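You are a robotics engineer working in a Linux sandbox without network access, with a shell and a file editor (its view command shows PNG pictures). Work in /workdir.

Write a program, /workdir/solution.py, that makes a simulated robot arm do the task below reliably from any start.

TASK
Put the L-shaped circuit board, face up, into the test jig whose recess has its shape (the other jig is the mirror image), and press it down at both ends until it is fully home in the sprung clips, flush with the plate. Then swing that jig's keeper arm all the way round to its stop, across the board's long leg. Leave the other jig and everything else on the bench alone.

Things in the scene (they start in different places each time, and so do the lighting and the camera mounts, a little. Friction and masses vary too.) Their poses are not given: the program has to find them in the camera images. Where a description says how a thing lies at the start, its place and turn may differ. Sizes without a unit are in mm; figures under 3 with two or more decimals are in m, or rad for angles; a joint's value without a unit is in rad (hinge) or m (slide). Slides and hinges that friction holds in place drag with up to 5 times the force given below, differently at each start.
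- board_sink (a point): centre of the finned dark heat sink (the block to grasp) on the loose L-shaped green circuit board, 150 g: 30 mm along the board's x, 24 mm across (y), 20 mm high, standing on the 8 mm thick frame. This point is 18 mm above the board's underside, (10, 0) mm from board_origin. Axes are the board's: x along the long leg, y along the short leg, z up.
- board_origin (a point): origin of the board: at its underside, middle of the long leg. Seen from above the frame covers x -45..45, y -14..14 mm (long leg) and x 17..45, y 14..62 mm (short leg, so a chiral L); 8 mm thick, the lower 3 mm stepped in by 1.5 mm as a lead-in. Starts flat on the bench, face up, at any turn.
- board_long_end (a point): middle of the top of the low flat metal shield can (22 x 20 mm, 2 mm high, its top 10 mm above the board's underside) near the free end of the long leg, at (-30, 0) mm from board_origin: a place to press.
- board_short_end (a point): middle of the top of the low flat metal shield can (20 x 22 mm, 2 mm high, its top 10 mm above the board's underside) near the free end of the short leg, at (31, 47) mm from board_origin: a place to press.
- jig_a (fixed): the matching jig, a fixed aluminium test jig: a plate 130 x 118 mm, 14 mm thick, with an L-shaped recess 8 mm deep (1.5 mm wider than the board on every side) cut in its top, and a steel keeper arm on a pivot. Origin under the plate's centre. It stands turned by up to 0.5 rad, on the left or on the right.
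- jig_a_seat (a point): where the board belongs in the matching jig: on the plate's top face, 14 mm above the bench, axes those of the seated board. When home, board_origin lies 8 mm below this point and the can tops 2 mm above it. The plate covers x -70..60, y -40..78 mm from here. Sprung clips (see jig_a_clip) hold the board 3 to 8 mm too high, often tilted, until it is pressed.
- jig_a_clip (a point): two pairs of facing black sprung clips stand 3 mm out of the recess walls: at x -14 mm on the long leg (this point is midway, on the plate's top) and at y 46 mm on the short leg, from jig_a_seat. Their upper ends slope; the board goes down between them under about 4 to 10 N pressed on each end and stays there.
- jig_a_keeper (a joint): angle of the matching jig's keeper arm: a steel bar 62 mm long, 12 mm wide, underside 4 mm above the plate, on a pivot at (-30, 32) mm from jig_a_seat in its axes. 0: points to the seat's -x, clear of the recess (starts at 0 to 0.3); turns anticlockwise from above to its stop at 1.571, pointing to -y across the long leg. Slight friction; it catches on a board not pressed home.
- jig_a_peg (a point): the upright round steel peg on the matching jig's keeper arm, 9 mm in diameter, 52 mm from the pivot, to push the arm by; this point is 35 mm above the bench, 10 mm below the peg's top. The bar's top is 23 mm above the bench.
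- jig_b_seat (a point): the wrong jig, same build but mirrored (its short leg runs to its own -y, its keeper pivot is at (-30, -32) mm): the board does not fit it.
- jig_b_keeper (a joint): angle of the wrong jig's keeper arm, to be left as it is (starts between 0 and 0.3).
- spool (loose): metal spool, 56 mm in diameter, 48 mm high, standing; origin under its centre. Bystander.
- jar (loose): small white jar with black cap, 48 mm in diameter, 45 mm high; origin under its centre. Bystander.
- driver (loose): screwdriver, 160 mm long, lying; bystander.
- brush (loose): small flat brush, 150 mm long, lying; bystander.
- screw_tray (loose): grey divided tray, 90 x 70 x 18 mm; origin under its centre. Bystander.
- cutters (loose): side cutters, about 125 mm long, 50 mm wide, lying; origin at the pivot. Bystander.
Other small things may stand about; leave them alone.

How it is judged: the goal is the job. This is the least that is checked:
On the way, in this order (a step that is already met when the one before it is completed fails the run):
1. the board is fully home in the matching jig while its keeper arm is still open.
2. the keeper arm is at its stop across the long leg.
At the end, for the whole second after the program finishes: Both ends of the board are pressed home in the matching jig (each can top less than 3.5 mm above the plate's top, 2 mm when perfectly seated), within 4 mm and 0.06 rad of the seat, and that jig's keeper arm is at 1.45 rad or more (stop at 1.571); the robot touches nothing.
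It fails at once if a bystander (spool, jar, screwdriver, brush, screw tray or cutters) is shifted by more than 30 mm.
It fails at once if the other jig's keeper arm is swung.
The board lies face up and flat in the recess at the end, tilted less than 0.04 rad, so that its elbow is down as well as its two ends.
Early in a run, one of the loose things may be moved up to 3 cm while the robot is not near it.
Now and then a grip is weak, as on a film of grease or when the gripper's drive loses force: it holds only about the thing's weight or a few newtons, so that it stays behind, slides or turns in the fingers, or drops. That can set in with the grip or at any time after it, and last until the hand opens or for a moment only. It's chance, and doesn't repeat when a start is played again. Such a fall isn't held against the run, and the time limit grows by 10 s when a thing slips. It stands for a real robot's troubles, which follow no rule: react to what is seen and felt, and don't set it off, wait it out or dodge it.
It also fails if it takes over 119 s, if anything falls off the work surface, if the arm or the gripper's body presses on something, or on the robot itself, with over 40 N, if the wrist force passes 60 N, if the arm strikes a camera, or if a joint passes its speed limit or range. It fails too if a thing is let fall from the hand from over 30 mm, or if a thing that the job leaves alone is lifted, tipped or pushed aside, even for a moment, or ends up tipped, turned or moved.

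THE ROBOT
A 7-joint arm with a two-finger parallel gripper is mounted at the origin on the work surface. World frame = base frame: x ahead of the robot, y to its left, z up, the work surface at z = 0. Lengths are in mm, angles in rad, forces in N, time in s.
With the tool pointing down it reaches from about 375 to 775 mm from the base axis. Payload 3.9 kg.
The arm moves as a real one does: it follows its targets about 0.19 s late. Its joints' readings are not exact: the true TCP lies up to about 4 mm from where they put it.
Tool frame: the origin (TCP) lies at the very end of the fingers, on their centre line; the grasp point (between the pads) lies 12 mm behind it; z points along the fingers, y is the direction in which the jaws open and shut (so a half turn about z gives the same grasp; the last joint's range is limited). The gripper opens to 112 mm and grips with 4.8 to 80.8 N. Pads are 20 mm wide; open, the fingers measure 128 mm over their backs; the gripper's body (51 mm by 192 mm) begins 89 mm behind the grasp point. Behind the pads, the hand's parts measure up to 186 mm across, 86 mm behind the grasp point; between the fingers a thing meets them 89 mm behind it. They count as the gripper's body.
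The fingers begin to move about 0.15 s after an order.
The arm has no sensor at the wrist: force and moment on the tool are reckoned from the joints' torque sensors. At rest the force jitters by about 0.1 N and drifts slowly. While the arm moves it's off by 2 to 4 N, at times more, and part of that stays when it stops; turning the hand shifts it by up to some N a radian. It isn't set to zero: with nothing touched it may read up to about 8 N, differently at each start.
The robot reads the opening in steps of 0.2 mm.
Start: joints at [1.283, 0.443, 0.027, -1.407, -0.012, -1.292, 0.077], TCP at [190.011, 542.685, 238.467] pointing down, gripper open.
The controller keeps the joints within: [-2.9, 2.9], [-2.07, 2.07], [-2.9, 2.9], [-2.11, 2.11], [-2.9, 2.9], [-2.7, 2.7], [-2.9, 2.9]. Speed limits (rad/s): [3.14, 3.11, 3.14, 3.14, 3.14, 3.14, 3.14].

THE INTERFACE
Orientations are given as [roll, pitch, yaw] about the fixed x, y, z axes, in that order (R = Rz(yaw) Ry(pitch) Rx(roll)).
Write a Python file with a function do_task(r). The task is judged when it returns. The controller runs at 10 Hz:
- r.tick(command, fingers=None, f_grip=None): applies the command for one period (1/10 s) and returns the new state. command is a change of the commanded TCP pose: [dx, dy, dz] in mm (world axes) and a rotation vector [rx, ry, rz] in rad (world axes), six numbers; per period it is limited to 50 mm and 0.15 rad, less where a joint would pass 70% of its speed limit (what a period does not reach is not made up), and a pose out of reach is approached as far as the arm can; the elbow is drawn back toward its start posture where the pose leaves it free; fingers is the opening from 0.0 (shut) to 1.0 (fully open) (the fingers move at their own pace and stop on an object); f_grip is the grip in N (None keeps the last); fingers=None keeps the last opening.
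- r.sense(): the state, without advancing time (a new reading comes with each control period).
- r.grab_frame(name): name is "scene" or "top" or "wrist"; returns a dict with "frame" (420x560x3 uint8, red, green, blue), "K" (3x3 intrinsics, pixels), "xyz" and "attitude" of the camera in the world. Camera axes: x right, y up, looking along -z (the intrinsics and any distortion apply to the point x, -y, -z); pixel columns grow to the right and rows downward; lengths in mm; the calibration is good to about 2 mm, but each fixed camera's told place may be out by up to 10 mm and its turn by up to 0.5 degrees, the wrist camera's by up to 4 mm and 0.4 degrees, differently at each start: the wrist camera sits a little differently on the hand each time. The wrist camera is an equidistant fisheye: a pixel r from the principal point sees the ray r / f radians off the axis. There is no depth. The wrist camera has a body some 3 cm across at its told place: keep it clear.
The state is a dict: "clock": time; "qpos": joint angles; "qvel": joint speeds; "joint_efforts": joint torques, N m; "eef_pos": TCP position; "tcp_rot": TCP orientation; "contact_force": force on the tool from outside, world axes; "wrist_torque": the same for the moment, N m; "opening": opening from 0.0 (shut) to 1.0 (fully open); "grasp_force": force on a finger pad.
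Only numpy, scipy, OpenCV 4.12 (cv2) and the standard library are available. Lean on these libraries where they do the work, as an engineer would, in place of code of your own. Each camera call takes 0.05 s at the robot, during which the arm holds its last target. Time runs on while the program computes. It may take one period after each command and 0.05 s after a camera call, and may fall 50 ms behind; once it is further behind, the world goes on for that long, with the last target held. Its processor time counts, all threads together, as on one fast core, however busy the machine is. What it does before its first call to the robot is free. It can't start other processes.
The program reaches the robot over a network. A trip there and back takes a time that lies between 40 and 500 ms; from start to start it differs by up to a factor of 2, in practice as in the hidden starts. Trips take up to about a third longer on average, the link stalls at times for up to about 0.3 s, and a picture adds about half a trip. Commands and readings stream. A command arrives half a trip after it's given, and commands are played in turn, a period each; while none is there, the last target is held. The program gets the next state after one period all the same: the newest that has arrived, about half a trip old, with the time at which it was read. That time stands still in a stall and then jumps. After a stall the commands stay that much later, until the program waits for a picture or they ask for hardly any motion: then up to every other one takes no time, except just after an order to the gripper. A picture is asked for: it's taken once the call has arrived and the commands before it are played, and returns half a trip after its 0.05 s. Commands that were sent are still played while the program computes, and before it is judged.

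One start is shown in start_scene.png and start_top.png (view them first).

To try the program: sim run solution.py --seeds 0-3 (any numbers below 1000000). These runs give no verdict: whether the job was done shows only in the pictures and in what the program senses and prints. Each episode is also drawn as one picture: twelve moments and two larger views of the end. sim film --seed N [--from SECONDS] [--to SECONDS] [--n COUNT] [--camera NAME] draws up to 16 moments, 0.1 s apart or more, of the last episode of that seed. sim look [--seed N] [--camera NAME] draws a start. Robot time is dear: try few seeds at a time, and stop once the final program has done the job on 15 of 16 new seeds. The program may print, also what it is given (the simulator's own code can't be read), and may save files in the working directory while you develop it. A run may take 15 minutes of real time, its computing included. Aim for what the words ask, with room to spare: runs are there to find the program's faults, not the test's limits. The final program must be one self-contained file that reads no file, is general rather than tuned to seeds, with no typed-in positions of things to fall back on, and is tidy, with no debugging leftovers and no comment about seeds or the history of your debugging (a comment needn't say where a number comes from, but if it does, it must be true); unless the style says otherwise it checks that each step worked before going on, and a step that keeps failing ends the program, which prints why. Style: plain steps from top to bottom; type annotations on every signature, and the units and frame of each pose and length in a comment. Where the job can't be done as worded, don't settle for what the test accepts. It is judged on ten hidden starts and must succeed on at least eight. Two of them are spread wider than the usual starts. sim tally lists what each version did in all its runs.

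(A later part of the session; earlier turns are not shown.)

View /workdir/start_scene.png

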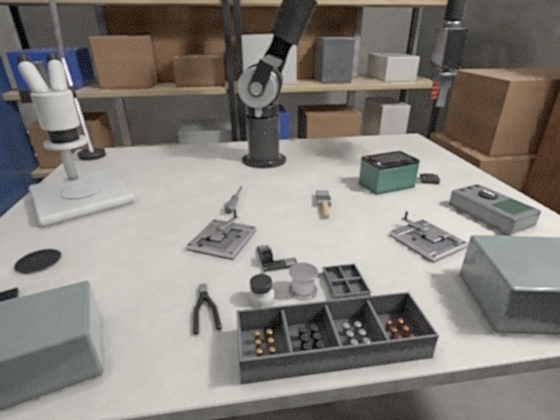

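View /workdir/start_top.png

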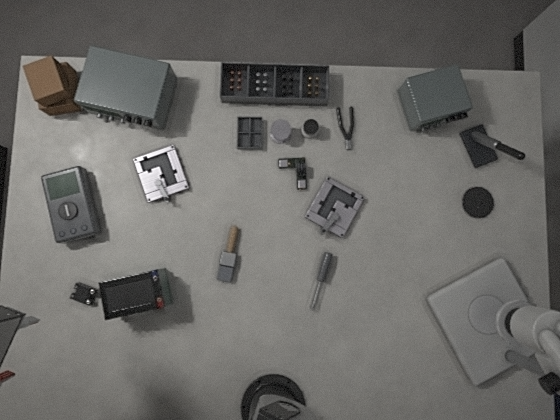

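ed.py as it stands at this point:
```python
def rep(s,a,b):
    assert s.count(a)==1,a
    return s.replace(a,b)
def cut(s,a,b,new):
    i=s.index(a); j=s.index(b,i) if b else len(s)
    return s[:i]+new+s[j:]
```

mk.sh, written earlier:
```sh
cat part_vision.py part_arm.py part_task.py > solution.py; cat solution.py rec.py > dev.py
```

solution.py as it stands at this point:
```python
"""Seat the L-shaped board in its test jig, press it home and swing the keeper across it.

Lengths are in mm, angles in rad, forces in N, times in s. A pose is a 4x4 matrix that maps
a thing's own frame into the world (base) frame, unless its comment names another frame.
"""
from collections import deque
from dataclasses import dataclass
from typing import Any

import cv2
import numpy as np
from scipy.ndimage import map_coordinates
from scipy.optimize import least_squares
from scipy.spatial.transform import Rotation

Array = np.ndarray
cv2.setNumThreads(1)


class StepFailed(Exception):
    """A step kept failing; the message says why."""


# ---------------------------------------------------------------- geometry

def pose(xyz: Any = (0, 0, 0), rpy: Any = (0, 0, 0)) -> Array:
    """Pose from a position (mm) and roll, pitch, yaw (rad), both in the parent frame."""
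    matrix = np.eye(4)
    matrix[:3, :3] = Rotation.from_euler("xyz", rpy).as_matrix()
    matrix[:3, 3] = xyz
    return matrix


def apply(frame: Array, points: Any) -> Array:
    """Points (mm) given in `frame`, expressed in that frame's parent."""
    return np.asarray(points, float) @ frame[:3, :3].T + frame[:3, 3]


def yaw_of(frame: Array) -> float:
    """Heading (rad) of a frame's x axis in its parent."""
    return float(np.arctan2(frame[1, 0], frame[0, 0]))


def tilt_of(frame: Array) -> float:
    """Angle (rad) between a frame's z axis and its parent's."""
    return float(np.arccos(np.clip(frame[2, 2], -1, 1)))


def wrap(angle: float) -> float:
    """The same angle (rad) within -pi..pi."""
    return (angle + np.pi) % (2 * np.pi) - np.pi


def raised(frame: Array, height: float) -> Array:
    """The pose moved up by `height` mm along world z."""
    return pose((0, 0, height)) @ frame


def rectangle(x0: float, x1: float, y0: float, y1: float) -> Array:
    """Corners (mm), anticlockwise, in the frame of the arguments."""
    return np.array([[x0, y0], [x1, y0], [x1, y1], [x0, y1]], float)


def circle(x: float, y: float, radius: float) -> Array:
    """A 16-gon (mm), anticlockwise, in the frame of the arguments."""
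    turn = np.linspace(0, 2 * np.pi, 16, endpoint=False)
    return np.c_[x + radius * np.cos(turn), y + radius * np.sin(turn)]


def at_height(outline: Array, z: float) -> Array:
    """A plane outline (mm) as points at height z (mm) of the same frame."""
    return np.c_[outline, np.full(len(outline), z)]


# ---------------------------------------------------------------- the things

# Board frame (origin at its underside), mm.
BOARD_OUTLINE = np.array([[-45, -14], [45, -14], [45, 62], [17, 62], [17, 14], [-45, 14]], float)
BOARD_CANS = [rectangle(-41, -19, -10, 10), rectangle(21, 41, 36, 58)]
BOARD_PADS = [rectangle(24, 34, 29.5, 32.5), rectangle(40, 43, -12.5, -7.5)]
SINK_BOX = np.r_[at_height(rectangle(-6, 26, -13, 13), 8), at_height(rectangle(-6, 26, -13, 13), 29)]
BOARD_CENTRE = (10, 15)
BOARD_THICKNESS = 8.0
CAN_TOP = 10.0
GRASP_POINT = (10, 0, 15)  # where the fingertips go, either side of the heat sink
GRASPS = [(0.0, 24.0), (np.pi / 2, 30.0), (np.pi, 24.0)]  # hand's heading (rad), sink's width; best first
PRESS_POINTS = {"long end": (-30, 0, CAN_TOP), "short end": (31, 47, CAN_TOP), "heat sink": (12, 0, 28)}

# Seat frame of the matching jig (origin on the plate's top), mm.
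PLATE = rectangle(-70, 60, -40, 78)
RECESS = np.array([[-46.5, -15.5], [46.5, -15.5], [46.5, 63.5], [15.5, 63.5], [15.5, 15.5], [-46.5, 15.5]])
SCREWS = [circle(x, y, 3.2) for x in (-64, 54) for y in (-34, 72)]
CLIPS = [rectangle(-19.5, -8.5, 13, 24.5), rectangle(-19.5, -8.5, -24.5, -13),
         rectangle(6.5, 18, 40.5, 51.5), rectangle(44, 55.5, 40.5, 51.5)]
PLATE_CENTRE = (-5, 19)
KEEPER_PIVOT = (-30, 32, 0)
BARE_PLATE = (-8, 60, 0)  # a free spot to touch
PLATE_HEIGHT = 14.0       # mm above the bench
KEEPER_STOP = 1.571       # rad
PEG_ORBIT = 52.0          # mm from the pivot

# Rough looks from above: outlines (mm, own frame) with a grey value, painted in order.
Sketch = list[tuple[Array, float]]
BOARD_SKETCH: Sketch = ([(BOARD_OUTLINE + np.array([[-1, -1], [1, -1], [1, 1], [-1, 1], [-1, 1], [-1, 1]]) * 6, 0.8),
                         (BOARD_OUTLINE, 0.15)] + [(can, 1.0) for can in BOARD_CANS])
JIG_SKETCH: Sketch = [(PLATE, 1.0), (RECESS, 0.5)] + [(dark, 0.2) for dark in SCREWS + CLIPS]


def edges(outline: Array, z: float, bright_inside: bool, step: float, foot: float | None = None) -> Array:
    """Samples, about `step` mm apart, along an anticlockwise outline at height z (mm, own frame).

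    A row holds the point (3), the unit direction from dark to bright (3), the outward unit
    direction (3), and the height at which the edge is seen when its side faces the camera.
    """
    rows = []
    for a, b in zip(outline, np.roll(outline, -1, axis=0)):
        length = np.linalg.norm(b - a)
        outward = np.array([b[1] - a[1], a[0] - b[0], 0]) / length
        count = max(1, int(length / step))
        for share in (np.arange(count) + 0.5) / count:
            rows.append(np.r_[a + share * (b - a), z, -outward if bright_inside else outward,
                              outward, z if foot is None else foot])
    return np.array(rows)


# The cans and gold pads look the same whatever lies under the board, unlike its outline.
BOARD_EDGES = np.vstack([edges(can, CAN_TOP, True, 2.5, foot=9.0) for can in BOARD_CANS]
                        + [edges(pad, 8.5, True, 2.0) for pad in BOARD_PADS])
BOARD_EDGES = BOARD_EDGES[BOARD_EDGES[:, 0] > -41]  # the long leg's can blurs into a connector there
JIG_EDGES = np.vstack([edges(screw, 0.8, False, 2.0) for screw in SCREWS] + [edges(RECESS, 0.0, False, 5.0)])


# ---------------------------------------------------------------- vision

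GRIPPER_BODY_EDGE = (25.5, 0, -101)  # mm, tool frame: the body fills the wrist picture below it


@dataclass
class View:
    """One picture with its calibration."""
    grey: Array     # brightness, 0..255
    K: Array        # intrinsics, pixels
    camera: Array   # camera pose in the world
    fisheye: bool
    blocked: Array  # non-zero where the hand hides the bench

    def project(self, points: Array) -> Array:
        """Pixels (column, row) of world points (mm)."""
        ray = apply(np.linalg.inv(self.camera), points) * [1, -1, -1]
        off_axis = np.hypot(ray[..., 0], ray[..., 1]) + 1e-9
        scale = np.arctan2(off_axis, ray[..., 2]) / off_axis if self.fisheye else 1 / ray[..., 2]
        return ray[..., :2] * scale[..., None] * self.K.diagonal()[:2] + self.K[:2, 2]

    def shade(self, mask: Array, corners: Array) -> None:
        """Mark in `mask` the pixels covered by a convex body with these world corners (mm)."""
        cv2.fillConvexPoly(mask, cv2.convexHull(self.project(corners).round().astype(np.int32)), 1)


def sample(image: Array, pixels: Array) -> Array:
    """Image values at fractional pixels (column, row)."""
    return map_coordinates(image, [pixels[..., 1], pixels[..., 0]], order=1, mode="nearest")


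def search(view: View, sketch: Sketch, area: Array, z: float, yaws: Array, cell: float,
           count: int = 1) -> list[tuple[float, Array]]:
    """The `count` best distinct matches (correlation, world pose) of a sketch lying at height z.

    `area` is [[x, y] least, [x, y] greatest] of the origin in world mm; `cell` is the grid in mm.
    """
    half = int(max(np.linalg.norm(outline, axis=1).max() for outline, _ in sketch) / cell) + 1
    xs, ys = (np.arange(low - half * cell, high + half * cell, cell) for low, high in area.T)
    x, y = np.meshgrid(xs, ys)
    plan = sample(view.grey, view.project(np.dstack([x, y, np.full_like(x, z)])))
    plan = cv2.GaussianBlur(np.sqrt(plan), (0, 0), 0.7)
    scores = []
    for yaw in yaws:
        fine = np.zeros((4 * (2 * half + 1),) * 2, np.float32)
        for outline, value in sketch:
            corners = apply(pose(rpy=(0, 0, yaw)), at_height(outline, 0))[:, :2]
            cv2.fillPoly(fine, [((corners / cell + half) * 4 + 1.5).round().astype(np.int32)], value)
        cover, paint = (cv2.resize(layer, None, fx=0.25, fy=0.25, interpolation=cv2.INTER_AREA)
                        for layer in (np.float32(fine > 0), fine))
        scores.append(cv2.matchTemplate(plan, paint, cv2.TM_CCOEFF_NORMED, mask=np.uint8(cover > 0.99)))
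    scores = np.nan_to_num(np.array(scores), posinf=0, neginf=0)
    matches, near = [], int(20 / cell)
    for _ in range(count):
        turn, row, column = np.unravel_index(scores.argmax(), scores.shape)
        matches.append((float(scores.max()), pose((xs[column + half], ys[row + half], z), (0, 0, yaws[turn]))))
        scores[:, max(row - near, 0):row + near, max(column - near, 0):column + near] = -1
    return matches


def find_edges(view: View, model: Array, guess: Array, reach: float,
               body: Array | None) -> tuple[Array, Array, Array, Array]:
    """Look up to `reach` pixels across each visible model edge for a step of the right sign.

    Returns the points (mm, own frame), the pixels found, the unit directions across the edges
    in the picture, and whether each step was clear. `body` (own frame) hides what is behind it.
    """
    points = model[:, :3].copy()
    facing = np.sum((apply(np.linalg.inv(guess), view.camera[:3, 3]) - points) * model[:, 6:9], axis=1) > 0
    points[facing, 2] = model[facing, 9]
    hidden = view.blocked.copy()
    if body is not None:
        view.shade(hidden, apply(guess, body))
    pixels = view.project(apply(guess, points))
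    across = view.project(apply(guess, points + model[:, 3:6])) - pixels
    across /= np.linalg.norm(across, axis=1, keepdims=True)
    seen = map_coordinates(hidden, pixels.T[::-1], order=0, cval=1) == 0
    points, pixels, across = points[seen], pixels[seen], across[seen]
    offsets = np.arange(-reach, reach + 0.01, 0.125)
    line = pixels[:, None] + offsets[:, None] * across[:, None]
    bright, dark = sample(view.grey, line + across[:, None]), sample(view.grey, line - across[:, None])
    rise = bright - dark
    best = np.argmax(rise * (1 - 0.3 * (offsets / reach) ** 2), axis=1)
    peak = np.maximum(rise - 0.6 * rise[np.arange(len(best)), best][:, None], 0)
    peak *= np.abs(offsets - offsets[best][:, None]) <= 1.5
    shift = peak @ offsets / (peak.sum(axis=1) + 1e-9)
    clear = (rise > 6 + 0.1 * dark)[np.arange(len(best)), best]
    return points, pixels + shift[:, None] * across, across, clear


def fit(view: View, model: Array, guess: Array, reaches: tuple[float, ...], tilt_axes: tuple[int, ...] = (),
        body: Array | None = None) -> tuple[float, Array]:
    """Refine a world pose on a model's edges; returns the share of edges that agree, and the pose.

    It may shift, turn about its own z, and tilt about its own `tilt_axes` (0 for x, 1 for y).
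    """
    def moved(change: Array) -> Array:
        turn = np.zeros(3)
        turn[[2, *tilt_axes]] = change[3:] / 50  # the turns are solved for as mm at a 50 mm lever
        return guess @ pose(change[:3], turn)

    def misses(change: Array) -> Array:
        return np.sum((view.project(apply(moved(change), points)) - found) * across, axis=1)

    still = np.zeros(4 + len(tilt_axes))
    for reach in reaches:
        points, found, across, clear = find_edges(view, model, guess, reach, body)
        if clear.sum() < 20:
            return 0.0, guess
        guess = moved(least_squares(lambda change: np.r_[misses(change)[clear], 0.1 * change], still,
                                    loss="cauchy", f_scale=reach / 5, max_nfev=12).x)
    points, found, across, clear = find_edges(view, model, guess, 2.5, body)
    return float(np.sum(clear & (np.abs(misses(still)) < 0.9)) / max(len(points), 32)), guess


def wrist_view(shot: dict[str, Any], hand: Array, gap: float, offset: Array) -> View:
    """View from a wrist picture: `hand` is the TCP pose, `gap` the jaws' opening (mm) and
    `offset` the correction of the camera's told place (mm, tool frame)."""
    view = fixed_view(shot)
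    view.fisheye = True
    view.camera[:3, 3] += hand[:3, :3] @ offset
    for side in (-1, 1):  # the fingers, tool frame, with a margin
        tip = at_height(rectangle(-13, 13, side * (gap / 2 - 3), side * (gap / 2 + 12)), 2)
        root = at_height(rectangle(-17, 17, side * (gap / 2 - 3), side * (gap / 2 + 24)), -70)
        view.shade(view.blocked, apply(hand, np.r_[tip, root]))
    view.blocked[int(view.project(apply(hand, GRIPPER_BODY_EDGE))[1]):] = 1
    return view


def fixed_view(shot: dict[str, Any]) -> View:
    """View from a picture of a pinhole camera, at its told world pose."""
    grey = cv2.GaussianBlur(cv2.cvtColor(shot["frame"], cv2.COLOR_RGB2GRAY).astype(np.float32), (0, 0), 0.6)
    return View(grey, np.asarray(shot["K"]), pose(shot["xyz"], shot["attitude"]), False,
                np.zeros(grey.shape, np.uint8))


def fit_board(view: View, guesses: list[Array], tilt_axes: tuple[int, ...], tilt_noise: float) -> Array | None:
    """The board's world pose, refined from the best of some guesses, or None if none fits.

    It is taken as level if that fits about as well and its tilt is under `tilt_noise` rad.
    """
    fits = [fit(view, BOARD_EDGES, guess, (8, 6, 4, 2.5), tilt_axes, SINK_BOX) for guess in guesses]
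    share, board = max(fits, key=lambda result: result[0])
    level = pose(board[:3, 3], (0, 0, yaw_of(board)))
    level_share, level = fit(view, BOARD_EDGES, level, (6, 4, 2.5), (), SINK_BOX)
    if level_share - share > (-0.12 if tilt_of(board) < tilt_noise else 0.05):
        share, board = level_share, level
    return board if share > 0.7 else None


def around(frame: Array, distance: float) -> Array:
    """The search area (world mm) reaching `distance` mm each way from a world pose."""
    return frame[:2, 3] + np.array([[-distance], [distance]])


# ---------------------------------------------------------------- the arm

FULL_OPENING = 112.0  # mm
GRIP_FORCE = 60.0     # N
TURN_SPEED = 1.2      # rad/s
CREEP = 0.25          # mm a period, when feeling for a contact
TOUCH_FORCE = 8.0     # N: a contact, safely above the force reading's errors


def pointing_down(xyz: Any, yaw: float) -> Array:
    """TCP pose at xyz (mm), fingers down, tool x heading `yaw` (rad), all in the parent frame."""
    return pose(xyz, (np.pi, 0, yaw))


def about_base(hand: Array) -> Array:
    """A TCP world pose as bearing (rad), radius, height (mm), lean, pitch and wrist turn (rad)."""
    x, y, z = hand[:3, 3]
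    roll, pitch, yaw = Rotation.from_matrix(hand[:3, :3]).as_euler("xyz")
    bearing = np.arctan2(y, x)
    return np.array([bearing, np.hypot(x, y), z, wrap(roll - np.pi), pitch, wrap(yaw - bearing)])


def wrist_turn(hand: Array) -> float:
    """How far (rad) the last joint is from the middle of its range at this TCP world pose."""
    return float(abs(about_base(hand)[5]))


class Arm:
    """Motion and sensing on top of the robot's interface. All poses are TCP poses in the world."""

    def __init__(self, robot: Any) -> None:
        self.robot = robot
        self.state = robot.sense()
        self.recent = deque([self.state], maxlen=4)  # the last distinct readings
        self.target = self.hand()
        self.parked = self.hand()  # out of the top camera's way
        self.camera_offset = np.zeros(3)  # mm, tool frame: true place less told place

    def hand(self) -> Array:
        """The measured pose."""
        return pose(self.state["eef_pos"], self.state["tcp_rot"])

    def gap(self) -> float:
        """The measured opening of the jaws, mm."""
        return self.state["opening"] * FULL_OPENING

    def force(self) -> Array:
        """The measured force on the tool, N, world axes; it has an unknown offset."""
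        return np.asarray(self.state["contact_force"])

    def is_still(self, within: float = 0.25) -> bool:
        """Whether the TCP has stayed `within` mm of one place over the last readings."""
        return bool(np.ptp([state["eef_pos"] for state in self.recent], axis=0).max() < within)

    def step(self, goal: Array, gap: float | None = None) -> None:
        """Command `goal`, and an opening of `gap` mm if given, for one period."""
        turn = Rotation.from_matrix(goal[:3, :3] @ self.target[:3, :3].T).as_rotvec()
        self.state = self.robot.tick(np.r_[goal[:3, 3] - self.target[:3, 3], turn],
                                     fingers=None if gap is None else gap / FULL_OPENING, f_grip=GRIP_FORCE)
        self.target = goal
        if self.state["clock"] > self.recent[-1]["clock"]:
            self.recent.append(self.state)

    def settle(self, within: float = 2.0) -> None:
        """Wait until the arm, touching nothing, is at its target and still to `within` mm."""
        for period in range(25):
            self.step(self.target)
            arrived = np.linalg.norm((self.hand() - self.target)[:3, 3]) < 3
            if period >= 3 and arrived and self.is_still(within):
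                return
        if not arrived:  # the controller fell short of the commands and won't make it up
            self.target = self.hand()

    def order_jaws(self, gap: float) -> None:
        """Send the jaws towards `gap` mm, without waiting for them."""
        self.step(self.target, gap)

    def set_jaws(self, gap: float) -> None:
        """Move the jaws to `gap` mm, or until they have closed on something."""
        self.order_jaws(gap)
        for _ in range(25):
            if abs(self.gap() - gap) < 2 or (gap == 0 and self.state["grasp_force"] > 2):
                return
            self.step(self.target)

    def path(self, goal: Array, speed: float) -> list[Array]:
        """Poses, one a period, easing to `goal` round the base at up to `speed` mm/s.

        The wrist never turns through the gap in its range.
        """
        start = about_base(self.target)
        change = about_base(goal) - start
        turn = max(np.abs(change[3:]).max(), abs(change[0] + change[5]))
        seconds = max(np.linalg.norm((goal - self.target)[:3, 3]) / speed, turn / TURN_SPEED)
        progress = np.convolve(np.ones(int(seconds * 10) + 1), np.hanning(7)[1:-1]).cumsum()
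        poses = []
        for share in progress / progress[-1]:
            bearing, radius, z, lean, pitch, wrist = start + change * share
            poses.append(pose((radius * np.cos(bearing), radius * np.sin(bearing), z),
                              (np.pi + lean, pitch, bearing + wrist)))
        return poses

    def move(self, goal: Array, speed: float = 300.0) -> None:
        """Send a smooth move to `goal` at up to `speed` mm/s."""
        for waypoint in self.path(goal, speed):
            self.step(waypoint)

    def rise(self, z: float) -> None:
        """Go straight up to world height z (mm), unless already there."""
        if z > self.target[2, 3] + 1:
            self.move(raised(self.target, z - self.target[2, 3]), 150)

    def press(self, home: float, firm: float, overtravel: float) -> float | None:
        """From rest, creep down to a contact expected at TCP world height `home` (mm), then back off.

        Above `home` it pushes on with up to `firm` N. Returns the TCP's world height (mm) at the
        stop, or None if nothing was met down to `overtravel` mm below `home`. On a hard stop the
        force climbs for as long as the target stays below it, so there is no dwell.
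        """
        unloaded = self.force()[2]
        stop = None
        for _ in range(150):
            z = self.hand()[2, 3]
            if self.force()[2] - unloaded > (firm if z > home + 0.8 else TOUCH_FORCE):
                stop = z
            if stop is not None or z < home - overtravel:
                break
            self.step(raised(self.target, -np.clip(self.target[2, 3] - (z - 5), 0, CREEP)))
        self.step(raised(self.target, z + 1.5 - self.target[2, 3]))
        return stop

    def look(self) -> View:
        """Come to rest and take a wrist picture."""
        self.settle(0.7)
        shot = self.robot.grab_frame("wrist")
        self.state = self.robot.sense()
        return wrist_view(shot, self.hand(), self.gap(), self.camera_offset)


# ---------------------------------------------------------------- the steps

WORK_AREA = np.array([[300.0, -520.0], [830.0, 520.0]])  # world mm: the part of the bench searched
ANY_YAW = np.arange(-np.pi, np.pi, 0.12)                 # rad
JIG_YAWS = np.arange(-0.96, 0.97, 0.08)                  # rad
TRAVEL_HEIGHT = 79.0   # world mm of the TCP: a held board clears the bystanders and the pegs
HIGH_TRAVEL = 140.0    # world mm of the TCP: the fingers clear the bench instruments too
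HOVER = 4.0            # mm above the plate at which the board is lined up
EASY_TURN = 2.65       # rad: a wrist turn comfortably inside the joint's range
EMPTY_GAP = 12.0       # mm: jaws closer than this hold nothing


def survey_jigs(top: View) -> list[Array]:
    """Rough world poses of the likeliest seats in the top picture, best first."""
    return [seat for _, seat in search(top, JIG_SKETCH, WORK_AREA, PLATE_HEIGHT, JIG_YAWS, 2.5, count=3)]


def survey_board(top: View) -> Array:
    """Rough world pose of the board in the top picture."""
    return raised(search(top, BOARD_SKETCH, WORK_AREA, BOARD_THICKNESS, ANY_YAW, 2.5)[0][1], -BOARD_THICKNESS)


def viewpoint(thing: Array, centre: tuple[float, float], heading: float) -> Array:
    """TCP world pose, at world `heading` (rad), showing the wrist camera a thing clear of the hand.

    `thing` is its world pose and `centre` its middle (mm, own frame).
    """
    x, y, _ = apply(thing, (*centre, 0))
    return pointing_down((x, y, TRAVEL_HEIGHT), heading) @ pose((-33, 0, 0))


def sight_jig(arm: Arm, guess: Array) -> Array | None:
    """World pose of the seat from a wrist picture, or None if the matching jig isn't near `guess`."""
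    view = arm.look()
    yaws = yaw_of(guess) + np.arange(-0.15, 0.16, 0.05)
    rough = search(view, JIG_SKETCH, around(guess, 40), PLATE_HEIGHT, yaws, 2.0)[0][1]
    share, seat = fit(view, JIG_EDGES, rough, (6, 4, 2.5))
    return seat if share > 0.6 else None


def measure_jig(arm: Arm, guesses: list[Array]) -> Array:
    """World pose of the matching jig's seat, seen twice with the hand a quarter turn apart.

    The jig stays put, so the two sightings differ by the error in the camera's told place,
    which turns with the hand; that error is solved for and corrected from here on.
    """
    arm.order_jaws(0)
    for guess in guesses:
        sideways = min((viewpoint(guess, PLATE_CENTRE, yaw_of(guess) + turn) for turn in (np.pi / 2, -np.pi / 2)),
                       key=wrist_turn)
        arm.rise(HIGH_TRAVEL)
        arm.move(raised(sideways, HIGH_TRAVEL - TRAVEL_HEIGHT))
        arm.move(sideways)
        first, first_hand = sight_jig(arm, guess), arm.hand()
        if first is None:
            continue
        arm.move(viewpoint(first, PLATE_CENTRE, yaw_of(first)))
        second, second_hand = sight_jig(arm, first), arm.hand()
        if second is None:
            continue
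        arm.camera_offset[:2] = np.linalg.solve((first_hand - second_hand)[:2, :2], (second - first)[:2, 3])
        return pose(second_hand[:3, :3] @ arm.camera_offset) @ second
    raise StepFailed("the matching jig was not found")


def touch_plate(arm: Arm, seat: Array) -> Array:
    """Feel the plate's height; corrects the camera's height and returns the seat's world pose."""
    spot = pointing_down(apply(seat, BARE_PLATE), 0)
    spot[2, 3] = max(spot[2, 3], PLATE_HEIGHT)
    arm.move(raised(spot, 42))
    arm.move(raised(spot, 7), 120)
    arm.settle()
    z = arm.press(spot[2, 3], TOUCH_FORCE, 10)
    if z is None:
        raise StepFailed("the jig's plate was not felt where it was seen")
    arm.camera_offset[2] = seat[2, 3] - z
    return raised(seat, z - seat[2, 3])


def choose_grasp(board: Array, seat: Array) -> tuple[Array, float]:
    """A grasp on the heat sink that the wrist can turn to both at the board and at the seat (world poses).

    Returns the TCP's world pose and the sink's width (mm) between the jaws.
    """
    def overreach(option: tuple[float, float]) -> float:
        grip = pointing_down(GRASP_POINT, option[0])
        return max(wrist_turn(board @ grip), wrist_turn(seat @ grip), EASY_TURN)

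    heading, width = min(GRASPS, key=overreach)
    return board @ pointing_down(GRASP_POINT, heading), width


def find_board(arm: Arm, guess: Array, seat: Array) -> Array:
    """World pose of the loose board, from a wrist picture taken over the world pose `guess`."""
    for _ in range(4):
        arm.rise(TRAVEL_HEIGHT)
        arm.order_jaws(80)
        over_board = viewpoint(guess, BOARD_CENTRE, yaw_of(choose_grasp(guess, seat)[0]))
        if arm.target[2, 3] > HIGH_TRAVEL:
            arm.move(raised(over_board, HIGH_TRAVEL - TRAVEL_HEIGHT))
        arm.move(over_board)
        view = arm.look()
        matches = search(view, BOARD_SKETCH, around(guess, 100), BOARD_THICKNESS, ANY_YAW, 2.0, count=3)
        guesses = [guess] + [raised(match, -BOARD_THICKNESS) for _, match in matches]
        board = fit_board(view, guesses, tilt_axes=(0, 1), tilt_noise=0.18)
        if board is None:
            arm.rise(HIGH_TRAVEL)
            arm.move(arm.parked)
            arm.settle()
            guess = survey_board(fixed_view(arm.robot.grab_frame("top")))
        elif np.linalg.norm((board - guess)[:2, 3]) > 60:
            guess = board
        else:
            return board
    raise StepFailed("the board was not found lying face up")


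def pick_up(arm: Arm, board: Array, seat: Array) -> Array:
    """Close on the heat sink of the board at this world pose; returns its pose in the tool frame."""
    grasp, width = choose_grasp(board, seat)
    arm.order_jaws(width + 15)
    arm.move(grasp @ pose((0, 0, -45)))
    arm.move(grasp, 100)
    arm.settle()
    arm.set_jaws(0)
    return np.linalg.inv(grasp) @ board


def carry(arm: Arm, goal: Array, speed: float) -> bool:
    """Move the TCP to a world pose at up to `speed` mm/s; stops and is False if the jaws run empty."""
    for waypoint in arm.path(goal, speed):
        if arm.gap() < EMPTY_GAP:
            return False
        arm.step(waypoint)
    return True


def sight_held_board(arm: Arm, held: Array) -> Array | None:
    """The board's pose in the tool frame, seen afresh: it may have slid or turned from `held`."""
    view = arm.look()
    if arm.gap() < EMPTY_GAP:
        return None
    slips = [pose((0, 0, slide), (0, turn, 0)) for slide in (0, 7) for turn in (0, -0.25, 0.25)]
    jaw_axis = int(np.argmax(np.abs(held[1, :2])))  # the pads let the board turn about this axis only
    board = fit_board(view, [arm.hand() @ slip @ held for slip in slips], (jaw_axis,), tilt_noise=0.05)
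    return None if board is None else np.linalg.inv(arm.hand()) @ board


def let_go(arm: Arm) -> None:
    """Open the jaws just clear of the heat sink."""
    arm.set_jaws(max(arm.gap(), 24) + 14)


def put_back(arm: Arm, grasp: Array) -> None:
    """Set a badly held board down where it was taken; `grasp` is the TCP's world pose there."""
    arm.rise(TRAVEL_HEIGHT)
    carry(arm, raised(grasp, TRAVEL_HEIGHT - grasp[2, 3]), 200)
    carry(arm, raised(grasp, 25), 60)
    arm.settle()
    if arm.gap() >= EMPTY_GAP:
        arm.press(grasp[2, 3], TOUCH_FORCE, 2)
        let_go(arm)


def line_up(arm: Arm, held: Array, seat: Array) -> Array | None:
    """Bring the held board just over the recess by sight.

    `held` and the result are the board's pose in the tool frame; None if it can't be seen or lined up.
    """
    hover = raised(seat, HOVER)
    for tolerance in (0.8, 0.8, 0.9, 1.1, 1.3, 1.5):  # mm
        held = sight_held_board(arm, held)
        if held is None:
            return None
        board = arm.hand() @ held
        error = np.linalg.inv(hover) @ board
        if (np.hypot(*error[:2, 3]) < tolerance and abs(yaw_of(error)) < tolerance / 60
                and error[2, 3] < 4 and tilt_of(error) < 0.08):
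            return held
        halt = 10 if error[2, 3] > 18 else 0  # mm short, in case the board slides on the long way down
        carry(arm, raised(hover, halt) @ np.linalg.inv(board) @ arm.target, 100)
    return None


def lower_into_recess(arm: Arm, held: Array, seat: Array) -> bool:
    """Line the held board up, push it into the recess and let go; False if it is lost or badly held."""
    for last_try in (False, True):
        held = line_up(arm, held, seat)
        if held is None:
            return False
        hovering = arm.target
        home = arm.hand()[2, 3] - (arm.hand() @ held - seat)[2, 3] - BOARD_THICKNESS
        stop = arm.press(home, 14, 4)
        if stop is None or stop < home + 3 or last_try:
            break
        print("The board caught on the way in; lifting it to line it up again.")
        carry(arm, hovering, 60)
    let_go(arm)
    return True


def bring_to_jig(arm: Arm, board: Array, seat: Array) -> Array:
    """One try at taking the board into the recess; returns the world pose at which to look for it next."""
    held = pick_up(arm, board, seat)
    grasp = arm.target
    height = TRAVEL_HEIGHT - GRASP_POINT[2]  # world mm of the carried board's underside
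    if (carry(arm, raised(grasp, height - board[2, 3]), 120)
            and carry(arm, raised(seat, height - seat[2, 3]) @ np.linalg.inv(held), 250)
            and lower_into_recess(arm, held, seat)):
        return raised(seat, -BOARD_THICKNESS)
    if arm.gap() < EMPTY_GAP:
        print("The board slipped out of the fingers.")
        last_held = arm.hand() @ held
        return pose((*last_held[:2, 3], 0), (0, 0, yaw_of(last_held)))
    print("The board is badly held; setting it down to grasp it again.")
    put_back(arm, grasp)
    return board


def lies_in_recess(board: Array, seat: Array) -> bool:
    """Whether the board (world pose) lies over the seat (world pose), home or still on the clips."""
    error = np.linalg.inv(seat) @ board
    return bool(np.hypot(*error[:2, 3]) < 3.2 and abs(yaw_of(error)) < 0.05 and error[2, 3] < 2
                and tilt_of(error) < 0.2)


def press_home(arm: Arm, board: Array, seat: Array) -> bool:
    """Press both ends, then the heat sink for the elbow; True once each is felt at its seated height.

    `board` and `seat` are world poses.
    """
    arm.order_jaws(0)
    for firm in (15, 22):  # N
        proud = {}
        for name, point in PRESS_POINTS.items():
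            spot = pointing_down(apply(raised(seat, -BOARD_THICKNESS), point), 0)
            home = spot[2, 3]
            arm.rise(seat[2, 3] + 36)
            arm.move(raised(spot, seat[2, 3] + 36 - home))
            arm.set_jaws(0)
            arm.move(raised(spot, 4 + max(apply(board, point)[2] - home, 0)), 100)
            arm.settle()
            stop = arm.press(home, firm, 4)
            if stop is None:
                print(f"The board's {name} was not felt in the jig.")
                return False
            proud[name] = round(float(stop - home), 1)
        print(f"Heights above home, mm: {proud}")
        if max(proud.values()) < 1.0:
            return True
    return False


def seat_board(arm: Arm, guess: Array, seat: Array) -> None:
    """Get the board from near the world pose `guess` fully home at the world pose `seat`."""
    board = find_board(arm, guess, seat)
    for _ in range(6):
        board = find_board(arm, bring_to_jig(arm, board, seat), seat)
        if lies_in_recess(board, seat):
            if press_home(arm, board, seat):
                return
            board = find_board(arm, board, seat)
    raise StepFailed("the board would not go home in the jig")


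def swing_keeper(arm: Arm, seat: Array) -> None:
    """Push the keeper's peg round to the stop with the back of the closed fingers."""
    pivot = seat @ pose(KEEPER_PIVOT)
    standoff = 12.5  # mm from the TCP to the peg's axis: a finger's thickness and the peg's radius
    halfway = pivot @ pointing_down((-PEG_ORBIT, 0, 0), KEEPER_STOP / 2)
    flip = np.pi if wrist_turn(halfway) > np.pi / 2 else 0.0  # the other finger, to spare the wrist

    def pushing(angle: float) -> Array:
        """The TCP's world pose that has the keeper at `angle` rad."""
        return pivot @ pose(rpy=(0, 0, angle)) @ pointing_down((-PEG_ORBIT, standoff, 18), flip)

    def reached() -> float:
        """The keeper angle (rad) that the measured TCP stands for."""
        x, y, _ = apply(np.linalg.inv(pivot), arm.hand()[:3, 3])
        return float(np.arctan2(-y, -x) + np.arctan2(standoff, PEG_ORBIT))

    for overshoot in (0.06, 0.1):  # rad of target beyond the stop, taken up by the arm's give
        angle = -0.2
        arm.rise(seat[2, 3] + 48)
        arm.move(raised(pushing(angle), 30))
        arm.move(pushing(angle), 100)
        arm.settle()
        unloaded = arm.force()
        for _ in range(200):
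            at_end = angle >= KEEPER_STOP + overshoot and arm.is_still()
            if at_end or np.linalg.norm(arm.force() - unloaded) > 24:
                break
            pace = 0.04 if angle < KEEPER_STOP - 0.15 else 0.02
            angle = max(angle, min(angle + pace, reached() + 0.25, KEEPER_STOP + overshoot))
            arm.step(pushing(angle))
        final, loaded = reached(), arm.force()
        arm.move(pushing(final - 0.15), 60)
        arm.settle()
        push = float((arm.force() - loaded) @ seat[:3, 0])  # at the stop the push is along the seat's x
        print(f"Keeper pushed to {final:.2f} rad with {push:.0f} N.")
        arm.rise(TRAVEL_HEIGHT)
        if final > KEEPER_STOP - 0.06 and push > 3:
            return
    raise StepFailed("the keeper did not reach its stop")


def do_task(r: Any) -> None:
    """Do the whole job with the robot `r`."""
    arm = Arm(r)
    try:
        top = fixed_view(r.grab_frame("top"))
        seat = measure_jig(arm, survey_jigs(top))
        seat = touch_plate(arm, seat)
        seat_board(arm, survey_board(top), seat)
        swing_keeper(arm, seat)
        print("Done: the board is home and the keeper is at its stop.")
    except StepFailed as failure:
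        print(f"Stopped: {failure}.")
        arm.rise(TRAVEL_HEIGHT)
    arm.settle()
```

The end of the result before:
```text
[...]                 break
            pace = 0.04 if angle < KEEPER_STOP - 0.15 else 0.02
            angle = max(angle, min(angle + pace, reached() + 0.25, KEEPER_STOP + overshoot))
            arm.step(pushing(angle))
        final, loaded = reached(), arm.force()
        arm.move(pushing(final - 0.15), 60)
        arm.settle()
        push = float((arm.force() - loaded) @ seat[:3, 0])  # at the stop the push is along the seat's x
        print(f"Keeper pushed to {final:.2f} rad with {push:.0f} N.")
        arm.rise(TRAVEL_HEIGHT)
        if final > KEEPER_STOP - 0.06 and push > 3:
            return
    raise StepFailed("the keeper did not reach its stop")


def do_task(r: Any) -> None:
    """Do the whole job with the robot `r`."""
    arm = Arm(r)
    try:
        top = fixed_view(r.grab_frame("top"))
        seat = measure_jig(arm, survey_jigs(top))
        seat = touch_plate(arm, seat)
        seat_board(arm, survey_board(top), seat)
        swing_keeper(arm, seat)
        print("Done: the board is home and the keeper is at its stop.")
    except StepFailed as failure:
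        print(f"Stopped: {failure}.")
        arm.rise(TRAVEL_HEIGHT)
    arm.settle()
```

```bash
cd /workdir; python3 - <<'E'
from ed import *
s=open('part_vision.py').read()
s=rep(s,"from typing import Any","from operator import itemgetter\nfrom typing import Any")
s=rep(s,"key=lambda result: result[0]","key=itemgetter(0)")
s=rep(s,'''    still = np.zeros(4''','''    def residuals(change: Array) -> Array:
        return np.r_[misses(change)[clear], 0.1 * change]  # pixels, and a damping term

    still = np.zeros(4''')
s=rep(s,'''least_squares(lambda change: np.r_[misses(change)[clear], 0.1 * change], still,
                                    loss=''','''least_squares(residuals, still, loss=''')
s=rep(s,"count: int = 1) -> list[tuple[float, Array]]:","count: int = 1) -> list[Array]:")
s=rep(s,"The `count` best distinct matches (correlation, world pose) of a sketch lying at height z.","World poses of the `count` best distinct matches of a sketch lying at world height z (mm).")
s=rep(s,"matches.append((float(scores.max()), pose((xs[column + half], ys[row + half], z), (0, 0, yaws[turn]))))","matches.append(pose((xs[column + half], ys[row + half], z), (0, 0, yaws[turn])))")
s=rep(s,"    It may shift, turn about","    `reaches` are the search widths (pixels) of the successive rounds.\n    It may shift, turn about")
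s=rep(s,"`hand` is the TCP pose,","`hand` is the TCP's world pose,")
open('part_vision.py','w').write(s)
s=open('part_task.py').read()
s=rep(s,"return [seat for _, seat in search(top, JIG_SKETCH, WORK_AREA, PLATE_HEIGHT, JIG_YAWS, 2.5, count=3)]","return search(top, JIG_SKETCH, WORK_AREA, PLATE_HEIGHT, JIG_YAWS, 2.5, count=3)")
s=rep(s,"2.5)[0][1]","2.5)[0]"); s=rep(s,"2.0)[0][1]","2.0)[0]"); s=rep(s,"for _, match in","for match in")
s=rep(s,'''    """Line the held board up, push it into the recess and let go; False if it is lost or badly held."""''','''    """Line the held board up, push it into the recess and let go; False if it is lost or badly held.

    `held` is the board's pose in the tool frame, `seat` a world pose.
    """''')
s=rep(s,"[2, 3] - BOARD_THICKNESS\n        stop","[2, 3] - BOARD_THICKNESS  # TCP, world mm\n        stop")
s=rep(s,"Push the keeper's peg round to the stop with the back of the closed fingers.","Push the keeper's peg round to its stop with the back of the closed fingers; `seat` is a world pose.")
open('part_task.py','w').write(s)
E
sh mk.sh; awk 'length>120' solution.py; sim run solution.py --seeds 100-107 | tee f1.txt
```

```text
seed 100: ran (71.45 s, 2.37 s of it while the program computed)
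  peaks (forces smoothed over 0.04 s; joint_speed as a share of its limit): {'wrist_N': 23.46, 'joint_speed': 0.35}
  printed:
    Heights above home, mm: {'long end': -0.2, 'short end': -0.0, 'heat sink': -0.1}
    Keeper pushed to 1.58 rad with 22 N.
    Done: the board is home and the keeper is at its stop.
seed 101: ran (78.14 s, 2.25 s of it while the program computed)
  peaks (forces smoothed over 0.04 s; joint_speed as a share of its limit): {'wrist_N': 16.03, 'joint_speed': 0.34}
  printed:
    Heights above home, mm: {'long end': 0.0, 'short end': 0.1, 'heat sink': 0.2}
    Keeper pushed to 1.57 rad with 9 N.
    Done: the board is home and the keeper is at its stop.
seed 102: ran (71.17 s, 2.23 s of it while the program computed)
  peaks (forces smoothed over 0.04 s; joint_speed as a share of its limit): {'wrist_N': 25.52, 'joint_speed': 0.33}
  printed:
    Heights above home, mm: {'long end': -0.2, 'short end': 0.0, 'heat sink': -0.0}
    Keeper pushed to 1.58 rad with 21 N.
    Done: the board is home and the keeper is at its stop.
seed 103: ran (81.79 s, 2.2 s of it while the program computed)
  peaks (forces smoothed over 0.04 s; joint_speed as a share of its limit): {'wrist_N': 23.83, 'joint_speed': 0.37}
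  printed:
    Heights above home, mm: {'long end': 0.1, 'short end': 0.1, 'heat sink': 0.2}
    Keeper pushed to 1.56 rad with 14 N.
    Done: the board is home and the keeper is at its stop.
seed 104: ran (73.57 s, 2.33 s of it while the program computed)
  peaks (forces smoothed over 0.04 s; joint_speed as a share of its limit): {'wrist_N': 20.1, 'joint_speed': 0.37}
  printed:
    Heights above home, mm: {'long end': -0.2, 'short end': 0.0, 'heat sink': -0.1}
    Keeper pushed to 1.58 rad with 18 N.
    Done: the board is home and the keeper is at its stop.
seed 105: ran (94.79 s, 3.02 s of it while the program computed)
  peaks (forces smoothed over 0.04 s; joint_speed as a share of its limit): {'wrist_N': 27.21, 'joint_speed': 0.34}
  printed:
    Heights above home, mm: {'long end': -0.1, 'short end': 0.1, 'heat sink': -0.0}
    Keeper pushed to 1.57 rad with 17 N.
    Done: the board is home and the keeper is at its stop.
seed 106: ran (76.61 s, 2.28 s of it while the program computed)
  peaks (forces smoothed over 0.04 s; joint_speed as a share of its limit): {'wrist_N': 15.39, 'joint_speed': 0.35}
  printed:
    Heights above home, mm: {'long end': 0.3, 'short end': 0.1, 'heat sink': 0.1}
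    Keeper pushed to 1.57 rad with 13 N.
    Done: the board is home and the keeper is at its stop.
seed 107: ran (72.55 s, 2.37 s of it while the program computed)
  peaks (forces smoothed over 0.04 s; joint_speed as a share of its limit): {'wrist_N': 20.34, 'joint_speed': 0.34}
  printed:
    Heights above home, mm: {'long end': -0.1, 'short end': 0.1, 'heat sink': 0.0}
    Keeper pushed to 1.57 rad with 15 N.
    Done: the board is home and the keeper is at its stop.
seed 100 drawn, picture: /workdir/pics/film_31_100.png
seed 101 drawn, picture: /workdir/pics/film_31_101.png
seed 102 drawn, picture: /workdir/pics/film_31_102.png
seed 103 drawn, picture: /workdir/pics/film_31_103.png
seed 104 drawn, picture: /workdir/pics/film_31_104.png
seed 105 drawn, picture: /workdir/pics/film_31_105.png
seed 106 drawn, picture: /workdir/pics/film_31_106.png
seed 107 drawn, picture: /workdir/pics/film_31_107.png
8 run
```

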